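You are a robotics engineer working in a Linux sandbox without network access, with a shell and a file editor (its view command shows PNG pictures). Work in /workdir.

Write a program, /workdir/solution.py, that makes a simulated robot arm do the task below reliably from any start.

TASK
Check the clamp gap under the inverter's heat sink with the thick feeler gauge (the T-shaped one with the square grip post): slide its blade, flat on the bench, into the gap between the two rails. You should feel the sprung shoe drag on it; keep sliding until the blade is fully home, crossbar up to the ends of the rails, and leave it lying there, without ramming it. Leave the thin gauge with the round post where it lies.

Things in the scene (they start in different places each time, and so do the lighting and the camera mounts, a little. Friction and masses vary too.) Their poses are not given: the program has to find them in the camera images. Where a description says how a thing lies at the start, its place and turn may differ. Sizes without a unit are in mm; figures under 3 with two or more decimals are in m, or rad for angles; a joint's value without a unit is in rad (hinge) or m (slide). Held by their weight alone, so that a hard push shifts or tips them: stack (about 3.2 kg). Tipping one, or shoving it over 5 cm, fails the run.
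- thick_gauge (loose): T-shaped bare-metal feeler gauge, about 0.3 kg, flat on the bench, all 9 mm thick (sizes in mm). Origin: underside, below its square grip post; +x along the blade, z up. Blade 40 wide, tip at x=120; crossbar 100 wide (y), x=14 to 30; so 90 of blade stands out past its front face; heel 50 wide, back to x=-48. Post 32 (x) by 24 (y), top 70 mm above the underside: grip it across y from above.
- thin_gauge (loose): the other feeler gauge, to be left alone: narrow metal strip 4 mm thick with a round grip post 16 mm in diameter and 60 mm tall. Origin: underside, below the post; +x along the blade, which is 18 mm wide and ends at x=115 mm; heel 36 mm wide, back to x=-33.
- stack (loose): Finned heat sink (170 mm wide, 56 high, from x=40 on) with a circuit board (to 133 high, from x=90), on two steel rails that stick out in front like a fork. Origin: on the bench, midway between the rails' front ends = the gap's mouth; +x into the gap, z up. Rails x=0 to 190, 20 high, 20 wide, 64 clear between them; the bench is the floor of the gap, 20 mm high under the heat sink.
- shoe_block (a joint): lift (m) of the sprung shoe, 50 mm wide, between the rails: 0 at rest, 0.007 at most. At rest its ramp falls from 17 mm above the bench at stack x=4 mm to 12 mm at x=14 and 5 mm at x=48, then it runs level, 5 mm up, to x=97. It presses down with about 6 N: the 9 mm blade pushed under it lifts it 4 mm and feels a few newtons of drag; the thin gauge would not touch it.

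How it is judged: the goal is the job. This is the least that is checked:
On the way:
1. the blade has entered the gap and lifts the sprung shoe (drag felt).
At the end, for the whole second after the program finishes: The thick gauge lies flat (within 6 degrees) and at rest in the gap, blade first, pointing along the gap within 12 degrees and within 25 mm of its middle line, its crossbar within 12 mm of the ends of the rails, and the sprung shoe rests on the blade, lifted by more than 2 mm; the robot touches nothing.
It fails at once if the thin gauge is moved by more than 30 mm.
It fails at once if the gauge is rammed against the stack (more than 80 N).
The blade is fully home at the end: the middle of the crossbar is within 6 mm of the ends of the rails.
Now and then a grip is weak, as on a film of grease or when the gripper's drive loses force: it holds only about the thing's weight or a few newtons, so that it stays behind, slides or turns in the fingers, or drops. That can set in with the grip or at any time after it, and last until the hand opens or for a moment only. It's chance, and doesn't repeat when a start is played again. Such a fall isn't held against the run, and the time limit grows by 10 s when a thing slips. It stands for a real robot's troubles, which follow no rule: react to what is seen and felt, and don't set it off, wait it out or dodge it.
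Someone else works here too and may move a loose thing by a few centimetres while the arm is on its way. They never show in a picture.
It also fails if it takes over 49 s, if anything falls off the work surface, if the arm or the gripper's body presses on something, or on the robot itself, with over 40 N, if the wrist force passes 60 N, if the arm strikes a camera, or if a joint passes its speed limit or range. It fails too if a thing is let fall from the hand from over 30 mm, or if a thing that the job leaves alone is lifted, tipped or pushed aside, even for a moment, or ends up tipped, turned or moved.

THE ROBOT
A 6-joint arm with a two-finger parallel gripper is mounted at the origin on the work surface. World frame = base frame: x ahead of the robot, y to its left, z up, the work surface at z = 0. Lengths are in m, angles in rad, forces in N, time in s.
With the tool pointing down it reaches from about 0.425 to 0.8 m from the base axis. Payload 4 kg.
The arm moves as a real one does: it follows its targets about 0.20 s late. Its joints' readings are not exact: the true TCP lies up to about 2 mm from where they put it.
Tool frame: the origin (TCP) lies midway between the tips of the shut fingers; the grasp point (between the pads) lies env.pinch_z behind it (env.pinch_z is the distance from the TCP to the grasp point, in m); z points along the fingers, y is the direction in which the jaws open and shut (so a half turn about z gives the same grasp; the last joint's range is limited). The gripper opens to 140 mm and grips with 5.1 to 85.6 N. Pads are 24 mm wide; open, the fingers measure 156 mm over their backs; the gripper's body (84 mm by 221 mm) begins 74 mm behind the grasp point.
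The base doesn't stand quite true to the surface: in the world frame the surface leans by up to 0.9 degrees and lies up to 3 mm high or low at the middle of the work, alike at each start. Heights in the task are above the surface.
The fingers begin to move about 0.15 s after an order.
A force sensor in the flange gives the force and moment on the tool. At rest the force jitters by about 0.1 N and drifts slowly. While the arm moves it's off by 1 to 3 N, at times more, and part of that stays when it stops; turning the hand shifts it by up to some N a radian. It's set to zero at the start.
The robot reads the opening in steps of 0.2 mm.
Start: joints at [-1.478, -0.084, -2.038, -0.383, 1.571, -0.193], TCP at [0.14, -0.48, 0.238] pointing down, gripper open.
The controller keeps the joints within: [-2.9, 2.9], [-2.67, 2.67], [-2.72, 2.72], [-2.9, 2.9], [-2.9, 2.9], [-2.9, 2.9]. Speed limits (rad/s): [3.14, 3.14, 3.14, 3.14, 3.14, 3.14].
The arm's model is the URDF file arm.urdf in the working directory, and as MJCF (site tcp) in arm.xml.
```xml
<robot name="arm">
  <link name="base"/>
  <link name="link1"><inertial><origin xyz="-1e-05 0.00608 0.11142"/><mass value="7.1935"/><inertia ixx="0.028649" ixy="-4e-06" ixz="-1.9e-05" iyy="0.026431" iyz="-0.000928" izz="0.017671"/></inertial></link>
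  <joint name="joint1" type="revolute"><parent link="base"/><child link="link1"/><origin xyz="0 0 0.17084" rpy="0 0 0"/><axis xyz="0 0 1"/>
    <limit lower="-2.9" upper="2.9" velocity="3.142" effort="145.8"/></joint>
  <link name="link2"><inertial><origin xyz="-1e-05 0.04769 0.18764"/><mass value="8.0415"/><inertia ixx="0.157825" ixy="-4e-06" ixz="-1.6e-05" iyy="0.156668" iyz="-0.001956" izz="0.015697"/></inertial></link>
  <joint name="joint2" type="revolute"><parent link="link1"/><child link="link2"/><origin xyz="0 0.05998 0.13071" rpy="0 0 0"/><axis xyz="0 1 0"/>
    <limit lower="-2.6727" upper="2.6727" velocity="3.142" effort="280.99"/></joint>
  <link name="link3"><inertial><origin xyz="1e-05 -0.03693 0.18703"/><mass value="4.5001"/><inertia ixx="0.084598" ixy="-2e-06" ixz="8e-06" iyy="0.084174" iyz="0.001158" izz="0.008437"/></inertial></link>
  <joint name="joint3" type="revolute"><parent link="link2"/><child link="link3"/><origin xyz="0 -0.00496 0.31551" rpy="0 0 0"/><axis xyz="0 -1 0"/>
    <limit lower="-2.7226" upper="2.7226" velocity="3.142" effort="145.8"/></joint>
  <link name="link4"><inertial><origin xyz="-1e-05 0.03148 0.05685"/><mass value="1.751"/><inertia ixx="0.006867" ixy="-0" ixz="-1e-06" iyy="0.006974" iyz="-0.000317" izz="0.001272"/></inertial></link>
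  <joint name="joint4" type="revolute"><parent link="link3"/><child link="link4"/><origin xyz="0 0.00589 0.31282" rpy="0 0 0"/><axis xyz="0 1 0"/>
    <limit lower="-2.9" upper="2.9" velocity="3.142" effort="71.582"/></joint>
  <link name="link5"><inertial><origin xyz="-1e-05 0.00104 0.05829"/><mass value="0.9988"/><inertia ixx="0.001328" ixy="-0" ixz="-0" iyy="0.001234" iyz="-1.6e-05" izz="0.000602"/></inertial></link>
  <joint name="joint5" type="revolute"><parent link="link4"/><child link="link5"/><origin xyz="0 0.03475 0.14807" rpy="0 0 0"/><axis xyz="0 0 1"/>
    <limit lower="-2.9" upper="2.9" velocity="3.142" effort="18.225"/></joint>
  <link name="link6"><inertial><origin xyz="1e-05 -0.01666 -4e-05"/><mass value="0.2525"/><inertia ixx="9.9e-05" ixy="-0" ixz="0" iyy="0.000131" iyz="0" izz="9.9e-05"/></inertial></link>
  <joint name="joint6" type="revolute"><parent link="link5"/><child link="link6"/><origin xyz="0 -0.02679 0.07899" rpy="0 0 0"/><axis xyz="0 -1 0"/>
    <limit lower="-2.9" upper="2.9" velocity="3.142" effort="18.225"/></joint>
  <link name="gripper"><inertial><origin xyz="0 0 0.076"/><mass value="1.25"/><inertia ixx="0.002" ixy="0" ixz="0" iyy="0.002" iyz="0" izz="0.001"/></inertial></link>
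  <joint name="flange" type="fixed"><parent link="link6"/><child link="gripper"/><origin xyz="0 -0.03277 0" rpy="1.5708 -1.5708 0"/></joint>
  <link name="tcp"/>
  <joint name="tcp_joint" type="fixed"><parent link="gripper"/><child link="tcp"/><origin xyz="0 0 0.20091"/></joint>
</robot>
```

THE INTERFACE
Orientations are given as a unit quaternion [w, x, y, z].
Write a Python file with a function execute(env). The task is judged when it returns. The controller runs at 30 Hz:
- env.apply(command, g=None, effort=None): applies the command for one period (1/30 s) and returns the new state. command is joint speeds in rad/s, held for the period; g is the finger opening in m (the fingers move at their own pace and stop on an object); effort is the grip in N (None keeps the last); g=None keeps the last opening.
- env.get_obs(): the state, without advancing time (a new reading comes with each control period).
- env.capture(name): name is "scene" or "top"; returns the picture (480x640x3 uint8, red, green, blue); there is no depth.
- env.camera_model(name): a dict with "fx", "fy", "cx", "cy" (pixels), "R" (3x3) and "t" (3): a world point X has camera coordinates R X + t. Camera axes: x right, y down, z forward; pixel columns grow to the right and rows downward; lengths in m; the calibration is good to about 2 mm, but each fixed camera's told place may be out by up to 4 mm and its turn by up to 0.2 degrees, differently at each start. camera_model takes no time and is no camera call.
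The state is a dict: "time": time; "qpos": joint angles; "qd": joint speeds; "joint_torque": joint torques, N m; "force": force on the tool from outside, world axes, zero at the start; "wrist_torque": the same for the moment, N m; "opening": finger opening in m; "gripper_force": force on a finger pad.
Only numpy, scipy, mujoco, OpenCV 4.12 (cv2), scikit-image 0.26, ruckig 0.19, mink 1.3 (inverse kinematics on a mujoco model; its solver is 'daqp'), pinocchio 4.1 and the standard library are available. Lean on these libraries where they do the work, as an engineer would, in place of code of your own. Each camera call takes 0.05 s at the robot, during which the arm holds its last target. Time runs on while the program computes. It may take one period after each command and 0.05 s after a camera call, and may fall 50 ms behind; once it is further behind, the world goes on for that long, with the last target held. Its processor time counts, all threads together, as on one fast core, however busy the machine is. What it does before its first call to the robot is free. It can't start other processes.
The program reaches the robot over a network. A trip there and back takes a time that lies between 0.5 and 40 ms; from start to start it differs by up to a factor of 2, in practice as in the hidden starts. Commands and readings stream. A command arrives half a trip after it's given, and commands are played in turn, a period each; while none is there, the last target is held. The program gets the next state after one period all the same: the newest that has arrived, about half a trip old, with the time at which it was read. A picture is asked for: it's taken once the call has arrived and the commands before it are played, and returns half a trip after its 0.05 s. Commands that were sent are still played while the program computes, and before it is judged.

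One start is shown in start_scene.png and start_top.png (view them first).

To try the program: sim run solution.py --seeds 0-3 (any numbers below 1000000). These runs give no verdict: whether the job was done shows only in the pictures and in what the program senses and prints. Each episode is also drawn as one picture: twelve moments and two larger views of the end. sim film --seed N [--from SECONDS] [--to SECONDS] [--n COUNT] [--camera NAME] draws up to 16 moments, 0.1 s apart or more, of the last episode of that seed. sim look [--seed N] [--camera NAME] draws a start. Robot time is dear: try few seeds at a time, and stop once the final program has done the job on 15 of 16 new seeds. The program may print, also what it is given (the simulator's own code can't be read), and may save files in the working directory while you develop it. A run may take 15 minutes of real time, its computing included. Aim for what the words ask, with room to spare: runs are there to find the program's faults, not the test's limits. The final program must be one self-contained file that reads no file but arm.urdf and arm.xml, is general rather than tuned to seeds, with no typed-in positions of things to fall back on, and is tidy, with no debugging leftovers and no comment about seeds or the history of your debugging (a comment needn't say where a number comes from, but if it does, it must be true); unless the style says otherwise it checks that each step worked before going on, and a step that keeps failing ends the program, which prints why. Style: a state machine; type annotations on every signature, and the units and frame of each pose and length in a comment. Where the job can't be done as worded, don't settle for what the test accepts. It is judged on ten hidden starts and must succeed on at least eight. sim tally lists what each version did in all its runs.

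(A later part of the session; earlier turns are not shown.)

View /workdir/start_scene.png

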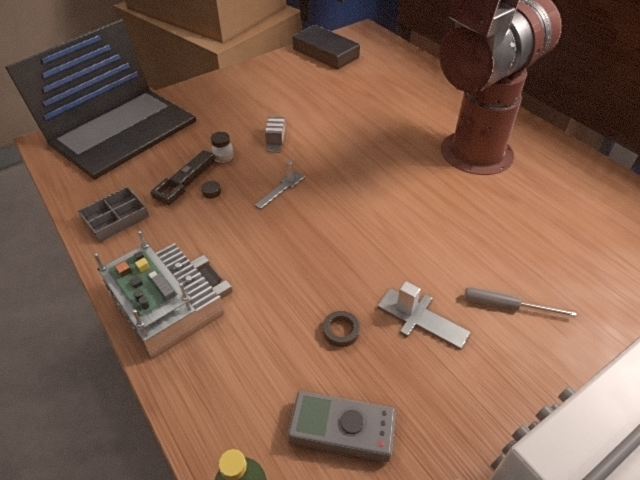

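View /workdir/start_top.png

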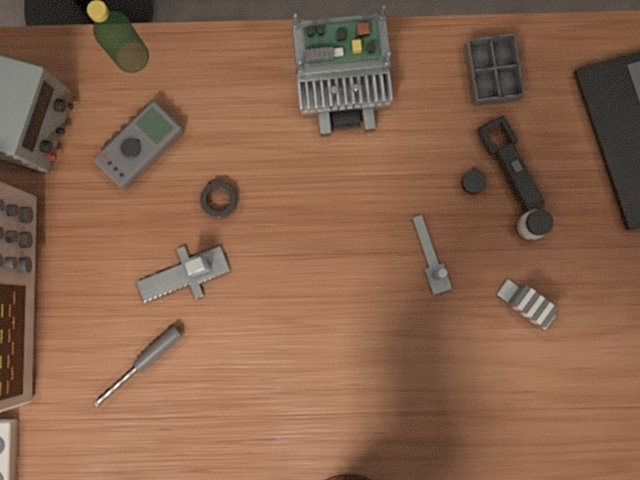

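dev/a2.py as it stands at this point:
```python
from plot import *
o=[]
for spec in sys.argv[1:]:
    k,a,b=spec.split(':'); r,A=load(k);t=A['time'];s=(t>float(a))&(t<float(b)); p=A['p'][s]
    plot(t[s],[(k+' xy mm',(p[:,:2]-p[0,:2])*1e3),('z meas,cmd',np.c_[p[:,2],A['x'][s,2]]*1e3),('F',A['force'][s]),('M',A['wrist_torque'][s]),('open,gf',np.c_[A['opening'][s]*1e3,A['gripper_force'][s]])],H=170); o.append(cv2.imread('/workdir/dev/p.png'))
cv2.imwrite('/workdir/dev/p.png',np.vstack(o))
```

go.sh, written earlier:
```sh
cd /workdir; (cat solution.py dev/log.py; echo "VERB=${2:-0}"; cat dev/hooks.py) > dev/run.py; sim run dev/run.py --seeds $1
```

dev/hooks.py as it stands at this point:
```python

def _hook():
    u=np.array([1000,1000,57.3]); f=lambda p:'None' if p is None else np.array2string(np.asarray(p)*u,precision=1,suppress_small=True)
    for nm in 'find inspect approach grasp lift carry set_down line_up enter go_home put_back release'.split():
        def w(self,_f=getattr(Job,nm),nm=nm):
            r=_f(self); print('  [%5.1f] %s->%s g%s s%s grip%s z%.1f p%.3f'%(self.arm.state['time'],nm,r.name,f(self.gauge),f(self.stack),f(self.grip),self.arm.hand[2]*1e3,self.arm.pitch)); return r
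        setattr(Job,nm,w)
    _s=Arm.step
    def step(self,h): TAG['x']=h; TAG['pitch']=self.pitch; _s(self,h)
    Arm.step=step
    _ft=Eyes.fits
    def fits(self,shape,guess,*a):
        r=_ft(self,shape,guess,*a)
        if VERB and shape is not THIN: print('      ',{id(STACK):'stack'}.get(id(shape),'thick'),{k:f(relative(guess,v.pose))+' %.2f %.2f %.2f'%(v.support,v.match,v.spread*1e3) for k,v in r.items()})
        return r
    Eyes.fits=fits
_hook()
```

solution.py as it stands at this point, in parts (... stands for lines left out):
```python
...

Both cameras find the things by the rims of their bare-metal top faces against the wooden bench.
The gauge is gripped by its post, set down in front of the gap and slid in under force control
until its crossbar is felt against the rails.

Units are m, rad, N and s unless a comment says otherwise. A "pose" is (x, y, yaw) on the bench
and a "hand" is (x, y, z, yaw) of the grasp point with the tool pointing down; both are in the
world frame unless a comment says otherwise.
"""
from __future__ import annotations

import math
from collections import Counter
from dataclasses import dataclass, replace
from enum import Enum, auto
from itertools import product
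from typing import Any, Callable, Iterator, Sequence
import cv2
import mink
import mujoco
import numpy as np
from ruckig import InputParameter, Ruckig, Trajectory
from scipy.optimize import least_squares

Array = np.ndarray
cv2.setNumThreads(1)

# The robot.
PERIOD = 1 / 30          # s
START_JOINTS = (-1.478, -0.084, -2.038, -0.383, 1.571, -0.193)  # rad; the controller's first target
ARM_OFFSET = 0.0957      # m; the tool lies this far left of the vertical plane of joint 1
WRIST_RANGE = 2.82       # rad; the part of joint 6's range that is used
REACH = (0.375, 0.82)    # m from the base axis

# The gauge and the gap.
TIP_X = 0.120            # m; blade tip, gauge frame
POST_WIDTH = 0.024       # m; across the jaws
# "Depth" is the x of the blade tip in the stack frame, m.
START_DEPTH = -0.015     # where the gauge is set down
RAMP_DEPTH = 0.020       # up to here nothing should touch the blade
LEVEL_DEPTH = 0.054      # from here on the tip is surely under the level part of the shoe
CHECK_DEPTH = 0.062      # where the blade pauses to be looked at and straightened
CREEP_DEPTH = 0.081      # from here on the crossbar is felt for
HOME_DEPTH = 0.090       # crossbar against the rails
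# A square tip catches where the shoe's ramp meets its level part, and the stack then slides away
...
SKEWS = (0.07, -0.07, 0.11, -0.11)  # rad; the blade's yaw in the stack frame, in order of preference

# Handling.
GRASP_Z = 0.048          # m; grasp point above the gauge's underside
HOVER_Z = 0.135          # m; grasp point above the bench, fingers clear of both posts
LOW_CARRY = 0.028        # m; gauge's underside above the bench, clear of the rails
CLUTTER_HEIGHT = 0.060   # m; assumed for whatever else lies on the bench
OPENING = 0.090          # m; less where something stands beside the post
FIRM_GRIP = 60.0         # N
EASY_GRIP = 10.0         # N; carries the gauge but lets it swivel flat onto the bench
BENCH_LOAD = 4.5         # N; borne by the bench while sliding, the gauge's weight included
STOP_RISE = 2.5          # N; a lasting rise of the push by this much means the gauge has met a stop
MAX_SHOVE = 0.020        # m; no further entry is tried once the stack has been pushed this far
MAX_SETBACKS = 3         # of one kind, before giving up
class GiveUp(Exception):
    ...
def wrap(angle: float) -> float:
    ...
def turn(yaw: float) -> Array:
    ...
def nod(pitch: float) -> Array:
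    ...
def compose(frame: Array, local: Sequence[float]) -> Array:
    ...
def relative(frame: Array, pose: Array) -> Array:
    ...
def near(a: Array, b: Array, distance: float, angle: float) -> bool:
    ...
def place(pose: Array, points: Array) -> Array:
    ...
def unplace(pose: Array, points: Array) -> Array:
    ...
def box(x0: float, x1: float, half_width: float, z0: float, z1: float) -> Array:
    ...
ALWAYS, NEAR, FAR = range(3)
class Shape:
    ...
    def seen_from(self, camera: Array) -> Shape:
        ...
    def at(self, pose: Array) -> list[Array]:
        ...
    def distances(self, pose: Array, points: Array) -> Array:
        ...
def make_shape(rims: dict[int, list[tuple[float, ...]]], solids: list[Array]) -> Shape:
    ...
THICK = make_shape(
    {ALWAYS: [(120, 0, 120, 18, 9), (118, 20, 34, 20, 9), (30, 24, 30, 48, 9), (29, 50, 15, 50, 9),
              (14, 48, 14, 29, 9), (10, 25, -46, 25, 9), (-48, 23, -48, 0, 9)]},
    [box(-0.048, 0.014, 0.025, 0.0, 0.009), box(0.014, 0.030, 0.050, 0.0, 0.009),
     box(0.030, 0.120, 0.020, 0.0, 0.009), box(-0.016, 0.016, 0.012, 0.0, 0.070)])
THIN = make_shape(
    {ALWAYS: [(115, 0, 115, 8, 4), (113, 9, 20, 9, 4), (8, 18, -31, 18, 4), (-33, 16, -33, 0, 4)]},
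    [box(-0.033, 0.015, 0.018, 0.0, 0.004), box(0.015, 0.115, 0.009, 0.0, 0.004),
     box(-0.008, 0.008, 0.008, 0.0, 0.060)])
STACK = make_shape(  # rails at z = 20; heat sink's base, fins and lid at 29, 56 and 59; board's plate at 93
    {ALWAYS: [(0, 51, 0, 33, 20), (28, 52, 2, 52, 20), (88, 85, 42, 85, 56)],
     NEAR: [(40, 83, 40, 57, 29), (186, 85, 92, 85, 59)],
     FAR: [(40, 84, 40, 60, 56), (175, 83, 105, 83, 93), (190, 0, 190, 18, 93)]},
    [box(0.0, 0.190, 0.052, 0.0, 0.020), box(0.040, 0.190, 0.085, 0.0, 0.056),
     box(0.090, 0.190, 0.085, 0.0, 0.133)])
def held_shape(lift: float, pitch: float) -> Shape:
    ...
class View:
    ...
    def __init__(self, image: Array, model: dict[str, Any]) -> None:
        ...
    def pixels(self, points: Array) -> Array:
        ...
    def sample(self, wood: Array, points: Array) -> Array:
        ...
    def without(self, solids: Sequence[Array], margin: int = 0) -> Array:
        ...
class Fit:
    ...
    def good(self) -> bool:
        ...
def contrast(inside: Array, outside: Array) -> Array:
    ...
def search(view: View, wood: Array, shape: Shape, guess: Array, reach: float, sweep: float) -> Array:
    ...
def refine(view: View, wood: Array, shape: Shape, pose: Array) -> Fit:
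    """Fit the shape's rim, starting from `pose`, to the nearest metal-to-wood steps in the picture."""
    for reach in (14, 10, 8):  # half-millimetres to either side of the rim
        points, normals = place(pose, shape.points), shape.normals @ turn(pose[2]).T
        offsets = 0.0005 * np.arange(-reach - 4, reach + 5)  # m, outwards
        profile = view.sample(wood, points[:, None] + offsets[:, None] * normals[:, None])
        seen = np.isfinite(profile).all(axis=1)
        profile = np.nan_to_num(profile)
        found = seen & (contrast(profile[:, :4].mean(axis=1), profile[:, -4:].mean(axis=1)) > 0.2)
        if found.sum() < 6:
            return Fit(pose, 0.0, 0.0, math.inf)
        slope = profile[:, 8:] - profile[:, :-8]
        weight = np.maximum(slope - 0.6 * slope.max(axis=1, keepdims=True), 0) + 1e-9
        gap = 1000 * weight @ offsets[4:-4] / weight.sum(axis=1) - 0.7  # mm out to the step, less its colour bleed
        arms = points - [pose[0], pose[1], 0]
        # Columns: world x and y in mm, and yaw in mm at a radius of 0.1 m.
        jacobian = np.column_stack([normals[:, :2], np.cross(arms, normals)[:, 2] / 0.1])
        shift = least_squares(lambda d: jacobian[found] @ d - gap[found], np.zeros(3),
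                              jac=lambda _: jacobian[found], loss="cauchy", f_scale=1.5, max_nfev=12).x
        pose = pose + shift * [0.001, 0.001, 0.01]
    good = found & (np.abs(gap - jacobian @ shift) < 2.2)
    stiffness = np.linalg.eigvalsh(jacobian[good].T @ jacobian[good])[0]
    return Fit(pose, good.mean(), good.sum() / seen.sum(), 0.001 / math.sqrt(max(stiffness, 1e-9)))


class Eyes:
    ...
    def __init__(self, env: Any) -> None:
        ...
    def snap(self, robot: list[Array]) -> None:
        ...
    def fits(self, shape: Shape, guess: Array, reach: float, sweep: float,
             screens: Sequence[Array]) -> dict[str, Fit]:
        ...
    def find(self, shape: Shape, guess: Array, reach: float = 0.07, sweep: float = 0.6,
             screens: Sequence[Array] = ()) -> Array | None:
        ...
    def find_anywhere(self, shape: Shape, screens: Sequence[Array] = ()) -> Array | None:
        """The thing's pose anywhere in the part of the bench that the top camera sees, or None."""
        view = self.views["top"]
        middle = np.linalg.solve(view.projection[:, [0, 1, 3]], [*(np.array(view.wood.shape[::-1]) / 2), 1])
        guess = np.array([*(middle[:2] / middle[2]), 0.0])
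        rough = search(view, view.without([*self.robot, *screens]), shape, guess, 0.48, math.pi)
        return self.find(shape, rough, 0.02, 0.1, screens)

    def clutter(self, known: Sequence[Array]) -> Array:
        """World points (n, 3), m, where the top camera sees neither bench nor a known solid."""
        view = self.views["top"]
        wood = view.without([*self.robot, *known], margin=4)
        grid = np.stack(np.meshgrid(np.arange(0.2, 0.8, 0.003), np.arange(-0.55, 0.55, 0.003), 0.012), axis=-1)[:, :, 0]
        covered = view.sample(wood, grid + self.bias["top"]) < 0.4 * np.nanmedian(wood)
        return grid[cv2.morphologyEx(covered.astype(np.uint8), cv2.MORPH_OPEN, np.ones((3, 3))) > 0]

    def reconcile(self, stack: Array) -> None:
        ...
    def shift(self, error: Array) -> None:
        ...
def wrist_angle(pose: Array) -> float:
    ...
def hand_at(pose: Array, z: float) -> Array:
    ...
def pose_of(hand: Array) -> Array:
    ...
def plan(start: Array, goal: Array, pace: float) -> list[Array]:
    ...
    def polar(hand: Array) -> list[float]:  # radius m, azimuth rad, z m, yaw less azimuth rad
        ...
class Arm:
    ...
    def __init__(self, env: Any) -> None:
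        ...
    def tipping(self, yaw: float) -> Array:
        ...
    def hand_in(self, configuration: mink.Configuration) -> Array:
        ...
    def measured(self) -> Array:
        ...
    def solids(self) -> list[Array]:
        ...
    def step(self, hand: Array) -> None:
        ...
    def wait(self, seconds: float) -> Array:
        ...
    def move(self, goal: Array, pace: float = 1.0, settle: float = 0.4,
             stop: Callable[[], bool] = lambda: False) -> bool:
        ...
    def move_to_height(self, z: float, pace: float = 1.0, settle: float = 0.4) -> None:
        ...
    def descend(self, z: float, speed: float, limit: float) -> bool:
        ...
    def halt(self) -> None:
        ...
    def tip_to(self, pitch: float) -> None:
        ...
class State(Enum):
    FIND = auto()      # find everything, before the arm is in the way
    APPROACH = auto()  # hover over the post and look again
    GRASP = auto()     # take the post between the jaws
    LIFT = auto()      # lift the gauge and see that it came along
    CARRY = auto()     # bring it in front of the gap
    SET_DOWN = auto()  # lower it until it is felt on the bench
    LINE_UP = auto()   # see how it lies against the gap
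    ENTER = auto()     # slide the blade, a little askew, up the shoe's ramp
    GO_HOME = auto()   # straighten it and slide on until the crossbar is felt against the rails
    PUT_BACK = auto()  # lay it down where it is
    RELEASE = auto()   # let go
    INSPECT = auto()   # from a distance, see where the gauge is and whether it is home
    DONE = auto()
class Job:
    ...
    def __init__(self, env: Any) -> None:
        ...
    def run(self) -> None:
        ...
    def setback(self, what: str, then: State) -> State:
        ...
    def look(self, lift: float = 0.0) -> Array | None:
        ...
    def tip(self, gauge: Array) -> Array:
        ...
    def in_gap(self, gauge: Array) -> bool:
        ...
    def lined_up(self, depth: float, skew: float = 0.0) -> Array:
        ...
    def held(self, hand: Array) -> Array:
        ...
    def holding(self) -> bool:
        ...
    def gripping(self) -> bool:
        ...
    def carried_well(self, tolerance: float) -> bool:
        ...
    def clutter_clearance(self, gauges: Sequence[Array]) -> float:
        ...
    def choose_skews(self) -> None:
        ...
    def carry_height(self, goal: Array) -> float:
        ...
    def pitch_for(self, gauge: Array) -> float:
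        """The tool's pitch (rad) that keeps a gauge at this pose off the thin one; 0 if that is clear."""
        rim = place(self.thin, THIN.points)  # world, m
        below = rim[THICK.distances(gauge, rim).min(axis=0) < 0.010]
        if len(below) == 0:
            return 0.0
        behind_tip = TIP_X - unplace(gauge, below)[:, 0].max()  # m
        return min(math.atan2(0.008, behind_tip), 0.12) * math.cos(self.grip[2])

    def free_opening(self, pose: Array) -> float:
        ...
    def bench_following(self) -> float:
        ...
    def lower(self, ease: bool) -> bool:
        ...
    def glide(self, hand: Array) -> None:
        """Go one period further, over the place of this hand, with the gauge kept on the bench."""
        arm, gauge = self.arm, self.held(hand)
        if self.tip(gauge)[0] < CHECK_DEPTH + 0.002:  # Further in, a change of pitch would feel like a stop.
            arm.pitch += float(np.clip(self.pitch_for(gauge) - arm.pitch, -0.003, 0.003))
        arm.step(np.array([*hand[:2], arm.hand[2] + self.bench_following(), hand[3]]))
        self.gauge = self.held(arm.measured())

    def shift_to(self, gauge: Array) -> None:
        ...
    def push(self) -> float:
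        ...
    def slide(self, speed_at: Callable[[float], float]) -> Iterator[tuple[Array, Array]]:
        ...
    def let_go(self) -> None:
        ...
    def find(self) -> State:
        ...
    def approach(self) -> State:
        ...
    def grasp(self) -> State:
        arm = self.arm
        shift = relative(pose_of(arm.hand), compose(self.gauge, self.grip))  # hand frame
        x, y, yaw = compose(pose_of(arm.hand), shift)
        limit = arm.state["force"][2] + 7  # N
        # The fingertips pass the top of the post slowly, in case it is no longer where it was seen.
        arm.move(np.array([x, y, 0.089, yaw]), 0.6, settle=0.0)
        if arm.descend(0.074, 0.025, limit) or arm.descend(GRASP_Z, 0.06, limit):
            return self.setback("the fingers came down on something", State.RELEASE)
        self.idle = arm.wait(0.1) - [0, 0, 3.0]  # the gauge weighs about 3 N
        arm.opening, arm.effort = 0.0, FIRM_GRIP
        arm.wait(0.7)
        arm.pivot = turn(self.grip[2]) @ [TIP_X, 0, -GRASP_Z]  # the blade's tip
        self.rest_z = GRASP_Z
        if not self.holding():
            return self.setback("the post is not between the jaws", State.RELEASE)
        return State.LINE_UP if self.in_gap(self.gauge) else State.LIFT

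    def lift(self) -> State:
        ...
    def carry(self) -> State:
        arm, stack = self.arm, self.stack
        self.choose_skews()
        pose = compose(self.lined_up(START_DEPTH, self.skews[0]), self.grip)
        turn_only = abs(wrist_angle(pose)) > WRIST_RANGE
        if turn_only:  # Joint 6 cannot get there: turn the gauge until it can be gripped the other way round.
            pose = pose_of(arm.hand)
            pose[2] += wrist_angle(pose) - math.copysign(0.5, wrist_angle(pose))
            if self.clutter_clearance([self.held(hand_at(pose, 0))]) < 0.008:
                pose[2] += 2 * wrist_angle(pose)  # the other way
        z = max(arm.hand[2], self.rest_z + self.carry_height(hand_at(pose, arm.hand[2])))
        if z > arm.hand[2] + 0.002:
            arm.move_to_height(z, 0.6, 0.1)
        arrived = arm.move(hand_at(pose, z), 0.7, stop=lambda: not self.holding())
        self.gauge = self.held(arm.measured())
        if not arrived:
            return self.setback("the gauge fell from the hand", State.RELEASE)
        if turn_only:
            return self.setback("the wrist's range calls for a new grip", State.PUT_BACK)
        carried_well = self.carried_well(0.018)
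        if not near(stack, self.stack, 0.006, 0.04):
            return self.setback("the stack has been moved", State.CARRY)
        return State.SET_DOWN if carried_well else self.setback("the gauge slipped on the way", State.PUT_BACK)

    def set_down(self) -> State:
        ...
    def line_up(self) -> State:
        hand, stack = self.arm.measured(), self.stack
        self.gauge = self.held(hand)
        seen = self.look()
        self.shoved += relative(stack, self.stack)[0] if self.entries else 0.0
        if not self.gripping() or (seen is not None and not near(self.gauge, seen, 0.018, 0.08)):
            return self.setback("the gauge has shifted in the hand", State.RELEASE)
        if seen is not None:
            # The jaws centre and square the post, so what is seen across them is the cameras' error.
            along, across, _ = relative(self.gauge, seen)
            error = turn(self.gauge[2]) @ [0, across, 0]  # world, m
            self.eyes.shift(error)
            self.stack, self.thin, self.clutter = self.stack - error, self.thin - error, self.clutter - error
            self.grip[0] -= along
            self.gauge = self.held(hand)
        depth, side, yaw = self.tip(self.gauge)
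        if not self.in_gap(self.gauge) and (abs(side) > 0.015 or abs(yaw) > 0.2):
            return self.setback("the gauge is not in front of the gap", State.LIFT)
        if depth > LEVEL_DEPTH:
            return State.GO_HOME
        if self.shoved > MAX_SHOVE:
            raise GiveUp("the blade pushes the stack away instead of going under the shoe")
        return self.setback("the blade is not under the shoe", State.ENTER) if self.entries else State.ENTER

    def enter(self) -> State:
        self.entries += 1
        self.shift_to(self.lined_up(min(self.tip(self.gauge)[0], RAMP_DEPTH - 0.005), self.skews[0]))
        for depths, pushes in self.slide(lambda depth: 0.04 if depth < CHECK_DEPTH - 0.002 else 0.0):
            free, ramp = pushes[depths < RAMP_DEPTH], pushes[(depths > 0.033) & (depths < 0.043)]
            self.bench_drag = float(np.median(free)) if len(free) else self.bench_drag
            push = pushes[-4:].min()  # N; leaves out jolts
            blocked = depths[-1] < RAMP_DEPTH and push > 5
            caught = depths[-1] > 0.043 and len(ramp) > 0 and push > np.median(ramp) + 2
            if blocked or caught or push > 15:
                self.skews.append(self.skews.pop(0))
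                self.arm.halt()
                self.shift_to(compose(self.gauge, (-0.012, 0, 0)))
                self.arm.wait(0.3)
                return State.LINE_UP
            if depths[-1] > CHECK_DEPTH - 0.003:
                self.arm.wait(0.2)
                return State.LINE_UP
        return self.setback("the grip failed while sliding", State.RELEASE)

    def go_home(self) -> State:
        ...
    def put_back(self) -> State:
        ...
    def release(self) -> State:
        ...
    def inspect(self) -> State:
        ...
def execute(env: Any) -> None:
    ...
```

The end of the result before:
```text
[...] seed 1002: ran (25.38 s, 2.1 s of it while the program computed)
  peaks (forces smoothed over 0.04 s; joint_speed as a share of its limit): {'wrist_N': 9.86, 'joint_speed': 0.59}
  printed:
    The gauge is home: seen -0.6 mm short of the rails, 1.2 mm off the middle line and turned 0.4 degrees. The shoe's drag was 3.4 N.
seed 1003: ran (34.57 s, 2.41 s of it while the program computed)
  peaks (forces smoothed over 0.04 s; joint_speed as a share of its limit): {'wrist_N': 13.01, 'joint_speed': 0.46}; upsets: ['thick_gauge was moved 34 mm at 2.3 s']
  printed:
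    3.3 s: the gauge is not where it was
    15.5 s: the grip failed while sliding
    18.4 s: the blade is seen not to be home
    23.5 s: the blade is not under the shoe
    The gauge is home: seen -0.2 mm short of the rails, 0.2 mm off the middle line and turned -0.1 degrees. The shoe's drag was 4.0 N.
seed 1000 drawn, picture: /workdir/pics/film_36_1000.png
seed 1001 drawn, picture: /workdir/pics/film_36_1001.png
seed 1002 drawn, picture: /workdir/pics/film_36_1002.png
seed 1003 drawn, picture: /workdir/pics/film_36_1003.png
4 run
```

```bash
cd /workdir; python dev/a2.py d6421fb6:26:46; python - <<'E'
import cv2,numpy as np
cv2.imwrite('dev/z.png',np.vstack([cv2.imread(f'pics/film_36_{s}.png')[675:] for s in range(1000,1004)]))
E
```

View /workdir/dev/p.png

View /workdir/dev/z.png

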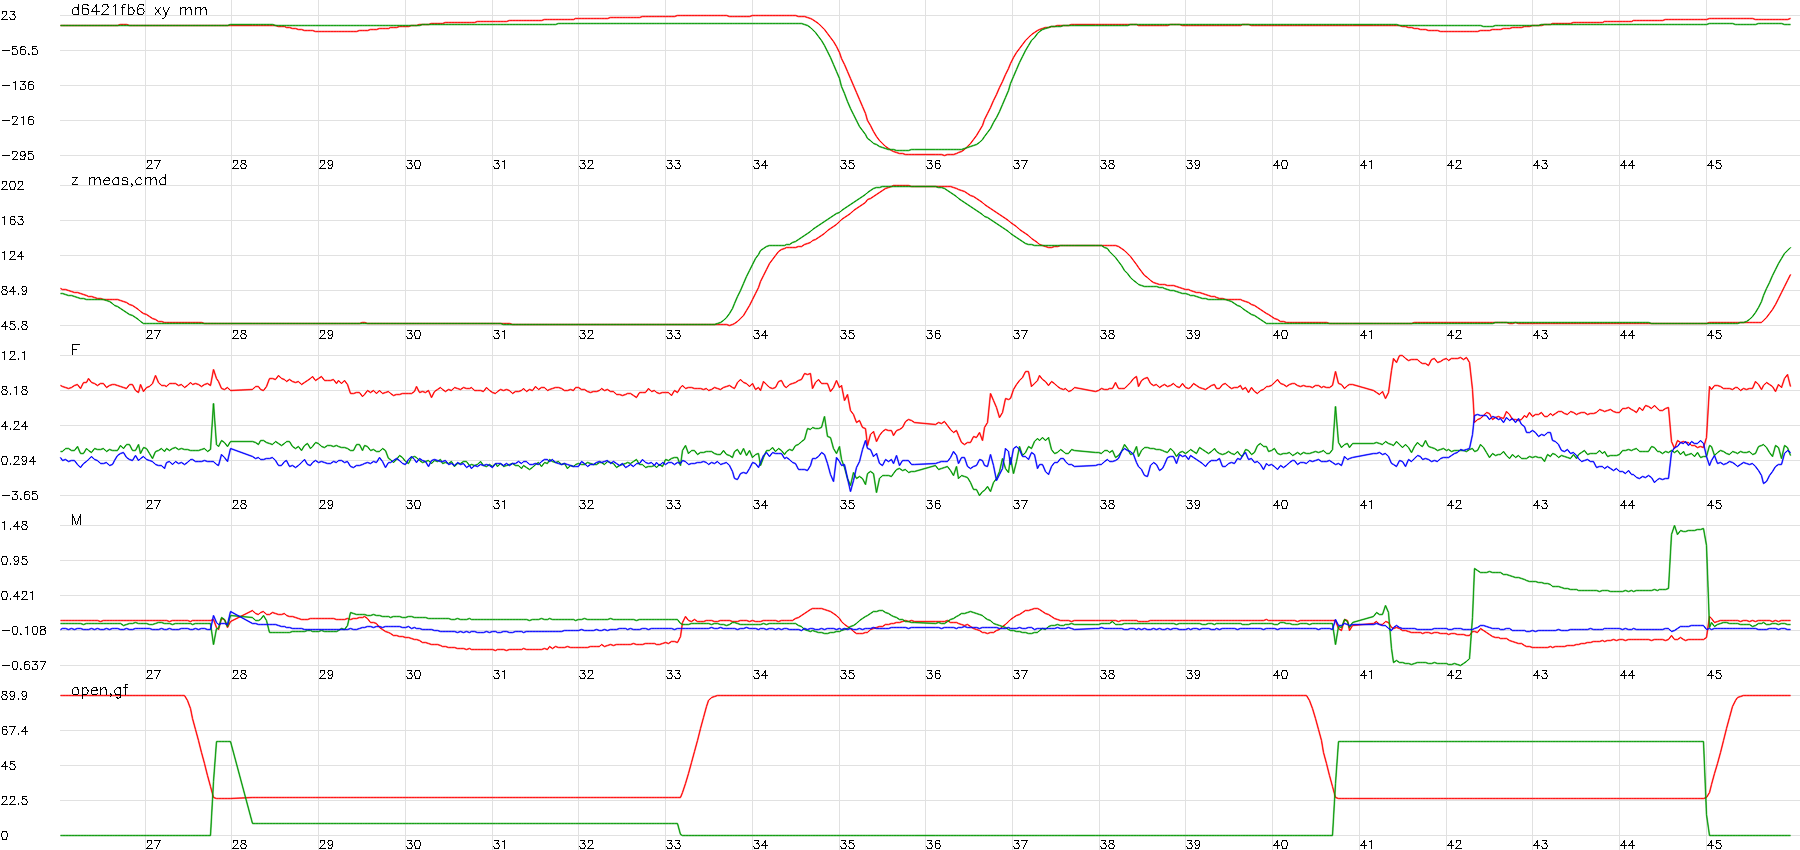

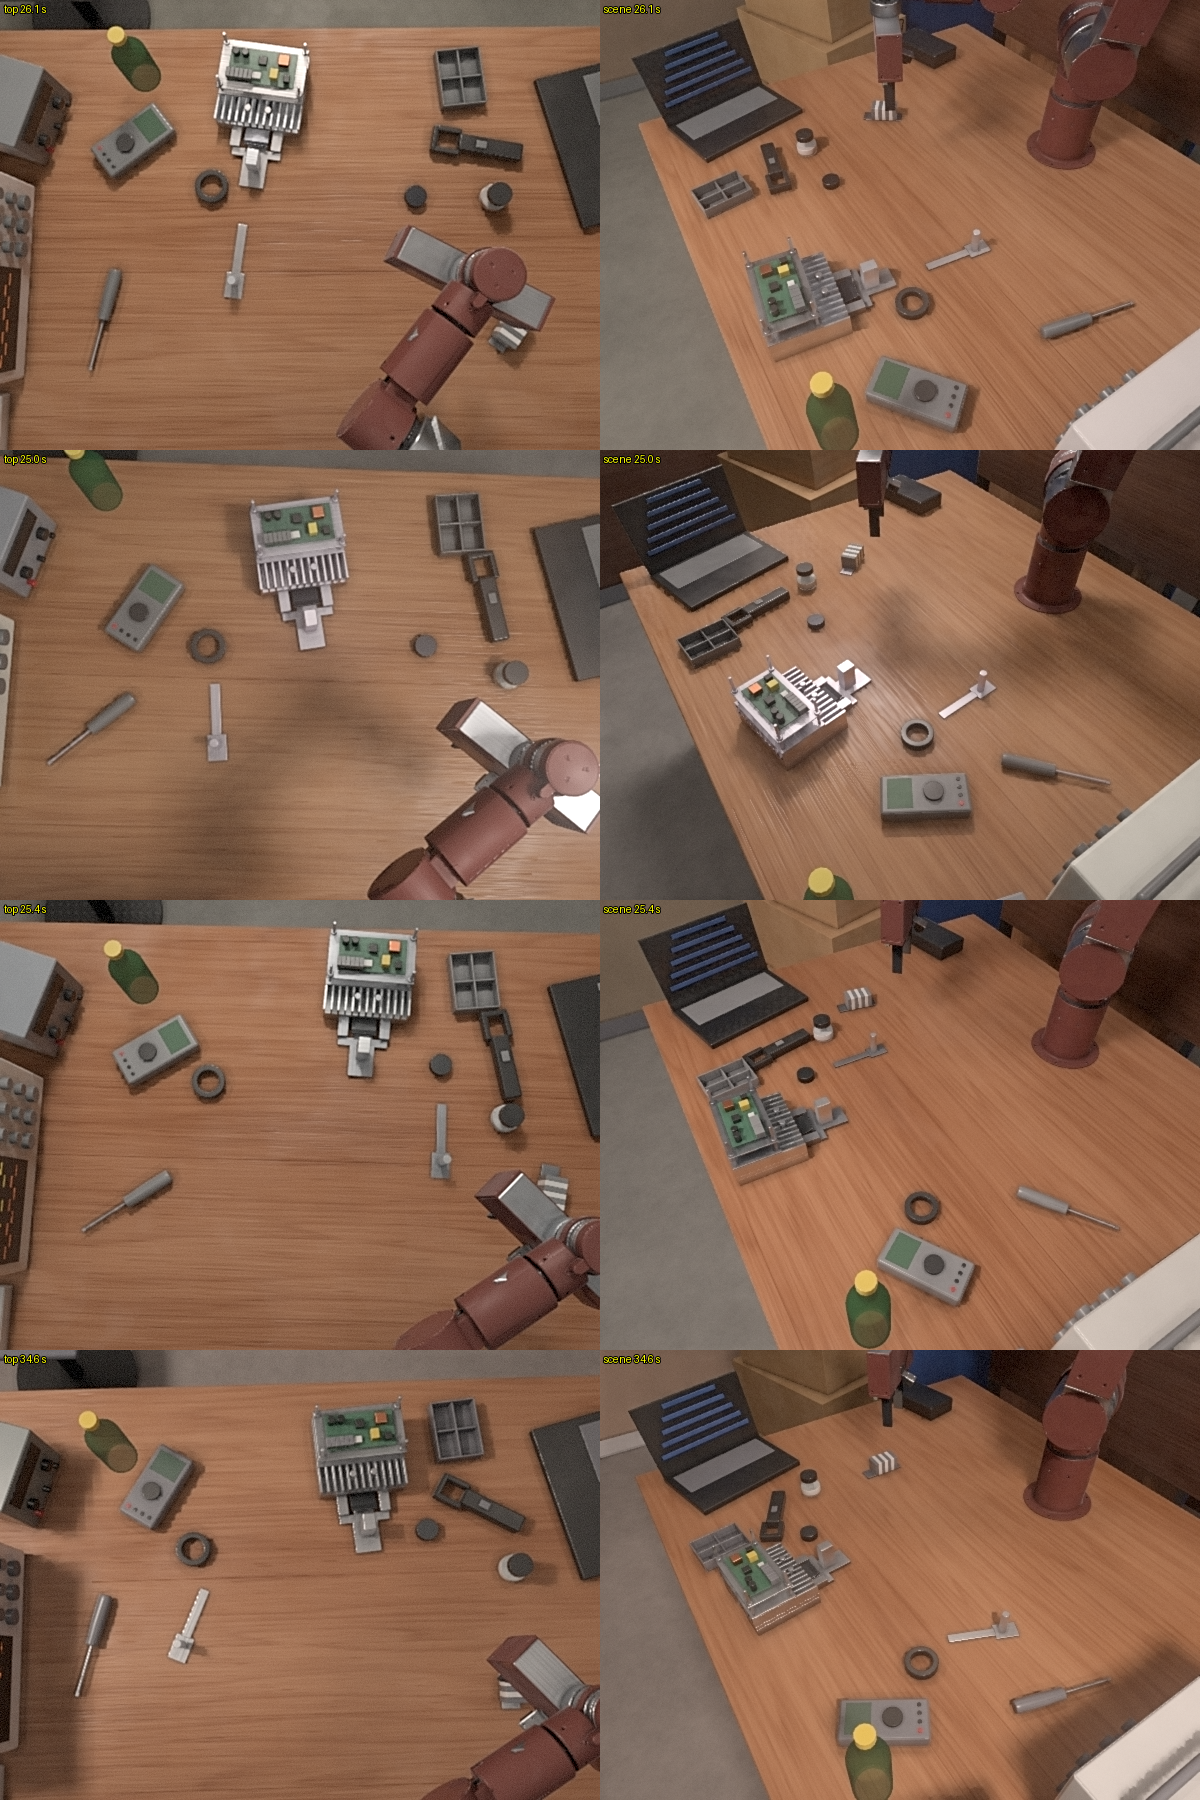

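```bash
cd /workdir; sed -i "s/z%.1f p%.3f'%(/z%.1f p%.3f t%s'%(/; s/self.arm.pitch)); return r/self.arm.pitch,f(self.thin))); return r/" dev/hooks.py; bash dev/go.sh 1000 | tee dev/o.txt; python dev/a2.py $(awk '/log /{print $2}' dev/o.txt):10:24
```

View /workdir/dev/p.png

```text
seed 1000: ran (26.33 s, 2.31 s of it while the program computed)
  peaks (forces smoothed over 0.04 s; joint_speed as a share of its limit): {'wrist_N': 16.51, 'joint_speed': 0.69}; upsets: ['thick_gauge was moved 30 mm at 2.4 s']
  printed:
      [  0.0] find->APPROACH g[ 391.6 -219.2 -160.7] s[683.7 118.7  -8.1] grip[0. 0. 0.] z250.0 p0.000 t[416.2 157.2  -7.3]
    3.6 s: the gauge is not where it was
      [  3.6] approach->APPROACH g[ 379.2 -193.5 -160.4] s[683.7 118.7  -8.1] grip[0. 0. 0.] z135.0 p0.000 t[416.2 157.2  -7.3]
      [  4.8] approach->GRASP g[ 379.1 -193.7 -160.4] s[683.7 118.7  -8.1] grip[0. 0. 0.] z135.0 p0.000 t[416.3 157.2  -7.3]
      [  8.0] grasp->LIFT g[ 379.1 -193.7 -160.4] s[683.7 118.7  -8.1] grip[0. 0. 0.] z48.0 p0.000 t[416.3 157.2  -7.3]
      [  9.0] lift->CARRY g[ 378.7 -193.7 -160.4] s[683.7 118.7  -8.1] grip[0. 0. 0.] z76.0 p0.000 t[416.3 157.2  -7.3]
      [ 11.7] carry->SET_DOWN g[549.1 128.5  -4.3] s[683.7 118.8  -8.1] grip[0. 0. 0.] z76.0 p0.000 t[416.3 157.2  -7.3]
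      [ 15.2] set_down->LINE_UP g[549.1 128.5  -4.3] s[683.7 118.8  -8.1] grip[0. 0. 0.] z41.5 p0.057 t[416.3 157.2  -7.3]
      [ 15.2] line_up->ENTER g[543.  129.4  -4.1] s[683.7 118.6  -8.1] grip[7.5 0.  0. ] z41.5 p0.057 t[416.3 157.1  -7.3]
      [ 18.1] enter->LINE_UP g[623.2 118.3  -4.2] s[683.7 118.6  -8.1] grip[7.5 0.  0. ] z43.8 p0.000 t[416.3 157.1  -7.3]
      [ 18.1] line_up->GO_HOME g[625.7 117.9  -4.2] s[684.  117.9  -7.7] grip[7.5 0.  0. ] z43.8 p0.000 t[414.1 156.2  -7.2]
      [ 21.9] go_home->RELEASE g[653.3 121.8  -7.8] s[684.  117.9  -7.7] grip[7.5 0.  0. ] z43.4 p0.000 t[414.1 156.2  -7.2]
      [ 23.3] release->INSPECT g[653.3 121.8  -7.8] s[684.  117.9  -7.7] grip[7.5 0.  0. ] z135.0 p0.000 t[414.1 156.2  -7.2]
    The gauge is home: seen 0.7 mm short of the rails, -3.2 mm off the middle line and turned -0.2 degrees. The shoe's drag was 1.6 N.
      [ 24.8] inspect->DONE g[654.4 119.7  -8.1] s[685.2 118.3  -7.9] grip[7.5 0.  0. ] z200.0 p0.000 t[416.2 157.1  -7.3]
    log db82fc07
seed 1000 drawn, picture: /workdir/pics/film_37_1000.png
1 run
```

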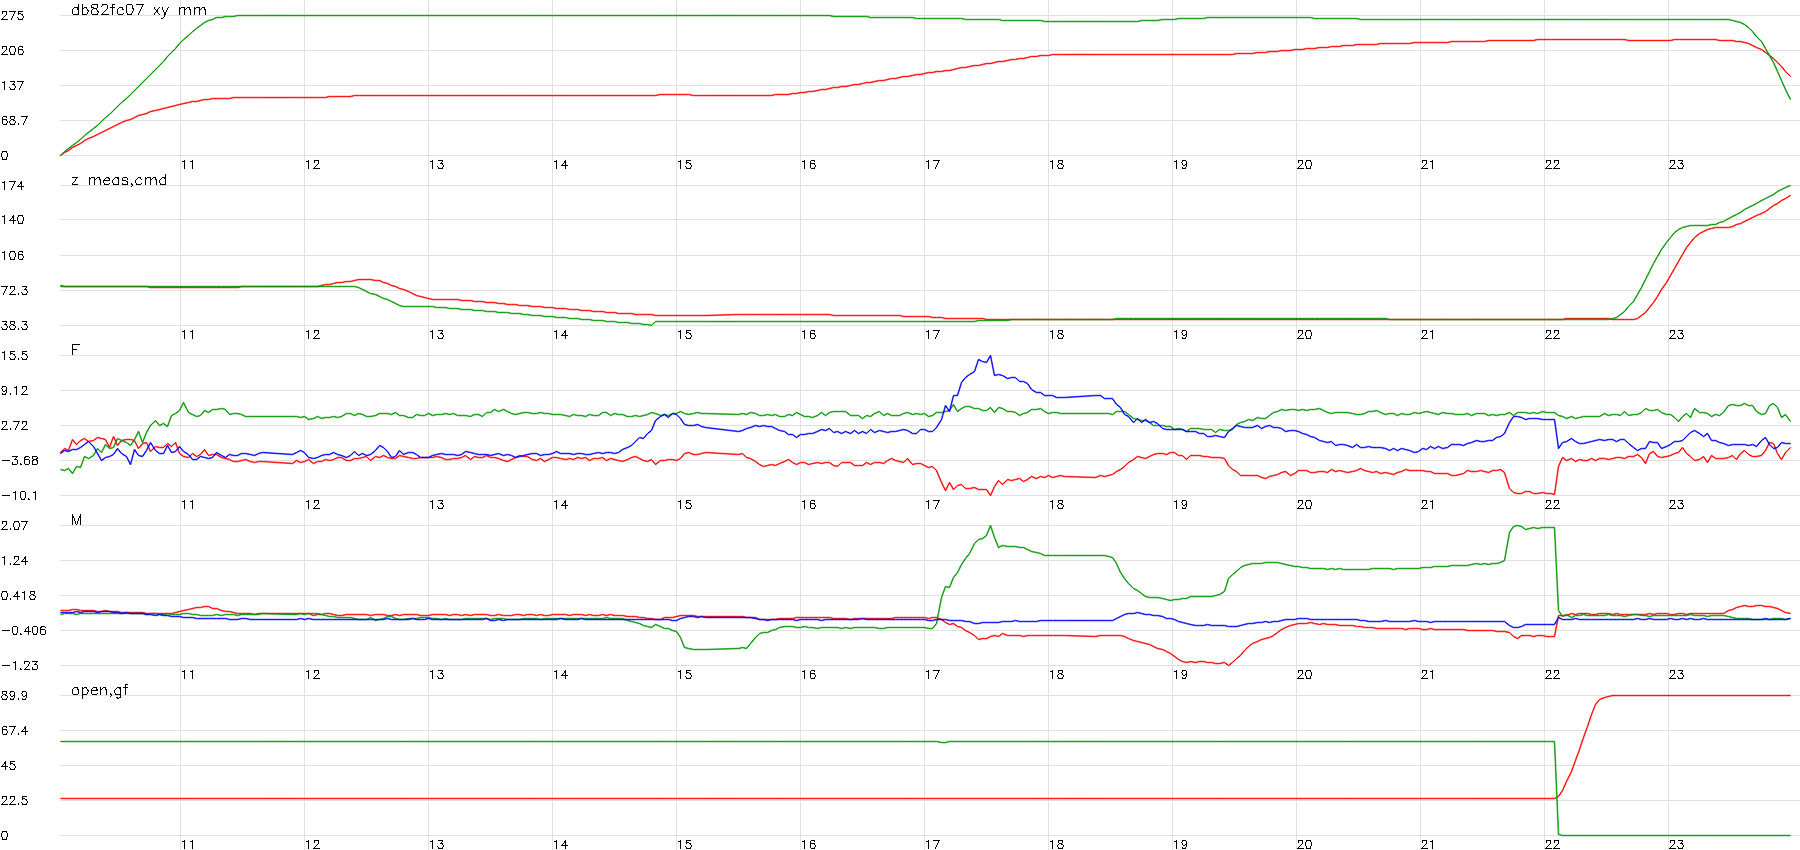

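```bash
cd /workdir; python - <<'E'
s=open('solution.py').read()
def rep(a,b):
    global s
    assert s.count(a)==1,(s.count(a),a); s=s.replace(a,b)
rep('''        return min(math.atan2(0.008, behind_tip), 0.12) * math.cos(self.grip[2])
''','''        most = 0.12 if self.tip(gauge)[0] < 0.045 else 0.055  # rad; the shoe's travel allows no more
        return min(math.atan2(HEEL_LIFT, behind_tip), most) * math.cos(self.grip[2])
''')
rep("OPENING = 0.090 ","HEEL_LIFT = 0.010        # m; gauge's underside above the bench where the thin gauge lies beneath it\nOPENING = 0.090 ")
rep("arm.pitch, -0.003, 0.003))","arm.pitch, -0.002, 0.002))")
rep('''        self.entries += 1
''','''        self.entries += 1
        self.arm.tip_to(self.pitch_for(self.gauge))
''')
rep('''world frame unless a comment says otherwise.
''','''world frame unless a comment says otherwise. Depth, side and skew are the x, y and yaw of the
blade's tip in the stack frame.
''')
rep('''# "Depth" is the x of the blade tip in the stack frame, m.
''','''# Depths, m, stack frame.
''')
rep('''# The robot.
''','''# The robot.
''')
rep('''        gap = 1000 * weight @ offsets[4:-4] / weight.sum(axis=1) - 0.7  # mm out to the step, less its colour bleed
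''','''        # In mm from the rim out to the step, less the 0.7 mm that the metal's colour bleeds outwards.
        gap = 1000 * weight @ offsets[4:-4] / weight.sum(axis=1) - 0.7
''')
rep('''        grid = np.stack(np.meshgrid(np.arange(0.2, 0.8, 0.003), np.arange(-0.55, 0.55, 0.003), 0.012), axis=-1)[:, :, 0]
''','''        x, y = np.meshgrid(np.arange(0.2, 0.8, 0.003), np.arange(-0.55, 0.55, 0.003))  # world, m
        grid = np.dstack([x, y, np.full_like(x, 0.012)])
''')
rep('''        hand, stack = self.arm.measured(), self.stack
''','''        hand, stack = self.arm.measured(), self.stack  # before the look
''')
rep('''            along, across, _ = relative(self.gauge, seen)
''','''            along, across, _ = relative(self.gauge, seen)  # gauge frame, m
''')
rep('''        x, y, yaw = compose(pose_of(arm.hand), shift)
''','''        x, y, yaw = compose(pose_of(arm.hand), shift)  # world; the yaw stays unwrapped
''')
rep("        # The fingertips pass the top of the post slowly, in case it is no longer where it was seen.\n","        # From z = 0.089 to 0.074 m the fingertips pass the top of the post: slowly, in case it has moved.\n")
rep("[TIP_X, 0, -GRASP_Z]  # the blade's tip","[TIP_X, 0, -GRASP_Z]  # the blade's tip; hand frame, m")
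rep('''        z = max(arm.hand[2], self.rest_z + self.carry_height(hand_at(pose, arm.hand[2])))
''','''        z = max(arm.hand[2], self.rest_z + self.carry_height(hand_at(pose, arm.hand[2])))  # world, m
''')
rep('''        middle = np.linalg.solve(view.projection[:, [0, 1, 3]], [*(np.array(view.wood.shape[::-1]) / 2), 1])
        guess = np.array([*(middle[:2] / middle[2]), 0.0])
''','''        rows, columns = view.wood.shape
        middle = np.linalg.solve(view.projection[:, [0, 1, 3]], [columns / 2, rows / 2, 1])
        guess = np.array([*(middle[:2] / middle[2]), 0.0])  # the pose on the bench at the picture's centre
''')
rep('''        if turn_only:
            return self.setback("the wrist''','''        if turn_only:
            return self.setback("the wrist''')
open('solution.py','w').write(s)
E
awk 'length>120' solution.py; wc -l solution.py; python - <<'E'
import ast
t=ast.parse(open('/workdir/solution.py').read())
for n in ast.walk(t):
    if isinstance(n,ast.FunctionDef) and (n.returns is None or any(a.annotation is None and a.arg!='self' for a in n.args.args)): print('unannotated',n.name)
names=[n.id for n in ast.walk(t) if isinstance(n,ast.Name)]
print([x for x in set(names) if x.isupper() and names.count(x)<2])
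E
sed -n 1,75p solution.py; bash dev/go.sh 11 | tail -9; bash dev/go.sh 1000 | tail -9
```

```text
901 solution.py
['INSPECT', 'GRASP', 'LINE_UP', 'RELEASE', 'SET_DOWN', 'LIFT', 'CARRY', 'FIND', 'ENTER', 'GO_HOME', 'DONE', 'PUT_BACK', 'APPROACH']
"""Slide the thick feeler gauge into the clamp gap under the heat sink, and leave it there.

Both cameras find the things by the rims of their bare-metal top faces against the wooden bench.
The gauge is gripped by its post, set down in front of the gap and slid in under force control
until its crossbar is felt against the rails.

Units are m, rad, N and s unless a comment says otherwise. A "pose" is (x, y, yaw) on the bench
and a "hand" is (x, y, z, yaw) of the grasp point with the tool pointing down; both are in the
world frame unless a comment says otherwise. Depth, side and skew are the x, y and yaw of the
blade's tip in the stack frame.
"""
from __future__ import annotations

import math
from collections import Counter
from dataclasses import dataclass, replace
from enum import Enum, auto
from itertools import product
from typing import Any, Callable, Iterator, Sequence

import cv2
import mink
import mujoco
import numpy as np
from ruckig import InputParameter, Ruckig, Trajectory
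from scipy.optimize import least_squares

Array = np.ndarray
cv2.setNumThreads(1)

# The robot.
PERIOD = 1 / 30          # s
START_JOINTS = (-1.478, -0.084, -2.038, -0.383, 1.571, -0.193)  # rad; the controller's first target
ARM_OFFSET = 0.0957      # m; the tool lies this far left of the vertical plane of joint 1
WRIST_RANGE = 2.82       # rad; the part of joint 6's range that is used
REACH = (0.375, 0.82)    # m from the base axis

# The gauge and the gap.
TIP_X = 0.120            # m; blade tip, gauge frame
POST_WIDTH = 0.024       # m; across the jaws
# Depths, m, stack frame.
START_DEPTH = -0.015     # where the gauge is set down
RAMP_DEPTH = 0.020       # up to here nothing should touch the blade
LEVEL_DEPTH = 0.054      # from here on the tip is surely under the level part of the shoe
CHECK_DEPTH = 0.062      # where the blade pauses to be looked at and straightened
CREEP_DEPTH = 0.081      # from here on the crossbar is felt for
HOME_DEPTH = 0.090       # crossbar against the rails
# A square tip catches where the shoe's ramp meets its level part, and the stack then slides away
# at under 10 N. With one corner of the tip leading, the blade passes smoothly.
SKEWS = (0.07, -0.07, 0.11, -0.11)  # rad; the blade's yaw in the stack frame, in order of preference

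# Handling.
GRASP_Z = 0.048          # m; grasp point above the gauge's underside
HOVER_Z = 0.135          # m; grasp point above the bench, fingers clear of both posts
LOW_CARRY = 0.028        # m; gauge's underside above the bench, clear of the rails
CLUTTER_HEIGHT = 0.060   # m; assumed for whatever else lies on the bench
HEEL_LIFT = 0.010        # m; gauge's underside above the bench where the thin gauge lies beneath it
OPENING = 0.090          # m; less where something stands beside the post
FIRM_GRIP = 60.0         # N
EASY_GRIP = 10.0         # N; carries the gauge but lets it swivel flat onto the bench
BENCH_LOAD = 4.5         # N; borne by the bench while sliding, the gauge's weight included
STOP_RISE = 2.5          # N; a lasting rise of the push by this much means the gauge has met a stop
MAX_SHOVE = 0.020        # m; no further entry is tried once the stack has been pushed this far
MAX_SETBACKS = 3         # of one kind, before giving up


class GiveUp(Exception):
    """The job cannot be finished; the message says why."""


# ---------------------------------------------------------------- plane geometry


def wrap(angle: float) -> float:
    """The same angle in [-pi, pi), rad."""
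      [ 18.2] enter->LINE_UP g[ 468.7 -105.8   -9.3] s[ 529.7 -111.2  -13.3] grip[0.4 0.  0. ] z51.1 p0.055 t[ 328.9 -117.1   13.7]
      [ 18.2] line_up->GO_HOME g[ 471.  -106.4   -9.3] s[ 530.  -112.3  -12.9] grip[0.9 0.  0. ] z51.1 p0.055 t[ 326.1 -118.3   14.1]
      [ 22.3] go_home->RELEASE g[ 498.6 -105.6  -12.9] s[ 530.  -112.3  -12.9] grip[0.9 0.  0. ] z49.8 p0.000 t[ 326.1 -118.3   14.1]
      [ 23.6] release->INSPECT g[ 498.6 -105.6  -12.9] s[ 530.  -112.3  -12.9] grip[0.9 0.  0. ] z135.0 p0.000 t[ 326.1 -118.3   14.1]
    The gauge is home: seen 0.8 mm short of the rails, -0.3 mm off the middle line and turned 0.4 degrees. The shoe's drag was 3.2 N.
      [ 25.2] inspect->DONE g[ 500.9 -106.4  -13.1] s[ 531.1 -112.5  -13.5] grip[0.9 0.  0. ] z200.0 p0.000 t[ 327.8 -117.3   13.5]
    log 28e68279
seed 11 drawn, picture: /workdir/pics/film_38_11.png
1 run
      [ 18.2] enter->LINE_UP g[623.4 117.5  -4.1] s[683.6 118.4  -8. ] grip[7.3 0.  0. ] z42.7 p0.000 t[416.2 157.   -7.3]
      [ 18.2] line_up->GO_HOME g[626.9 117.   -4.1] s[684.  117.9  -7.8] grip[7.3 0.  0. ] z42.7 p0.000 t[414.  156.1  -7.2]
      [ 22.0] go_home->RELEASE g[653.3 121.6  -7.9] s[684.  117.9  -7.8] grip[7.3 0.  0. ] z43.8 p0.000 t[414.  156.1  -7.2]
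      [ 23.4] release->INSPECT g[653.3 121.6  -7.9] s[684.  117.9  -7.8] grip[7.3 0.  0. ] z135.0 p0.000 t[414.  156.1  -7.2]
    The gauge is home: seen 0.7 mm short of the rails, -3.0 mm off the middle line and turned -0.0 degrees. The shoe's drag was 2.5 N.
      [ 24.9] inspect->DONE g[654.4 119.5  -8. ] s[685.2 118.2  -7.9] grip[7.3 0.  0. ] z200.0 p0.000 t[416.3 157.   -7.3]
    log db82fc07
seed 1000 drawn, picture: /workdir/pics/film_39_1000.png
1 run
```

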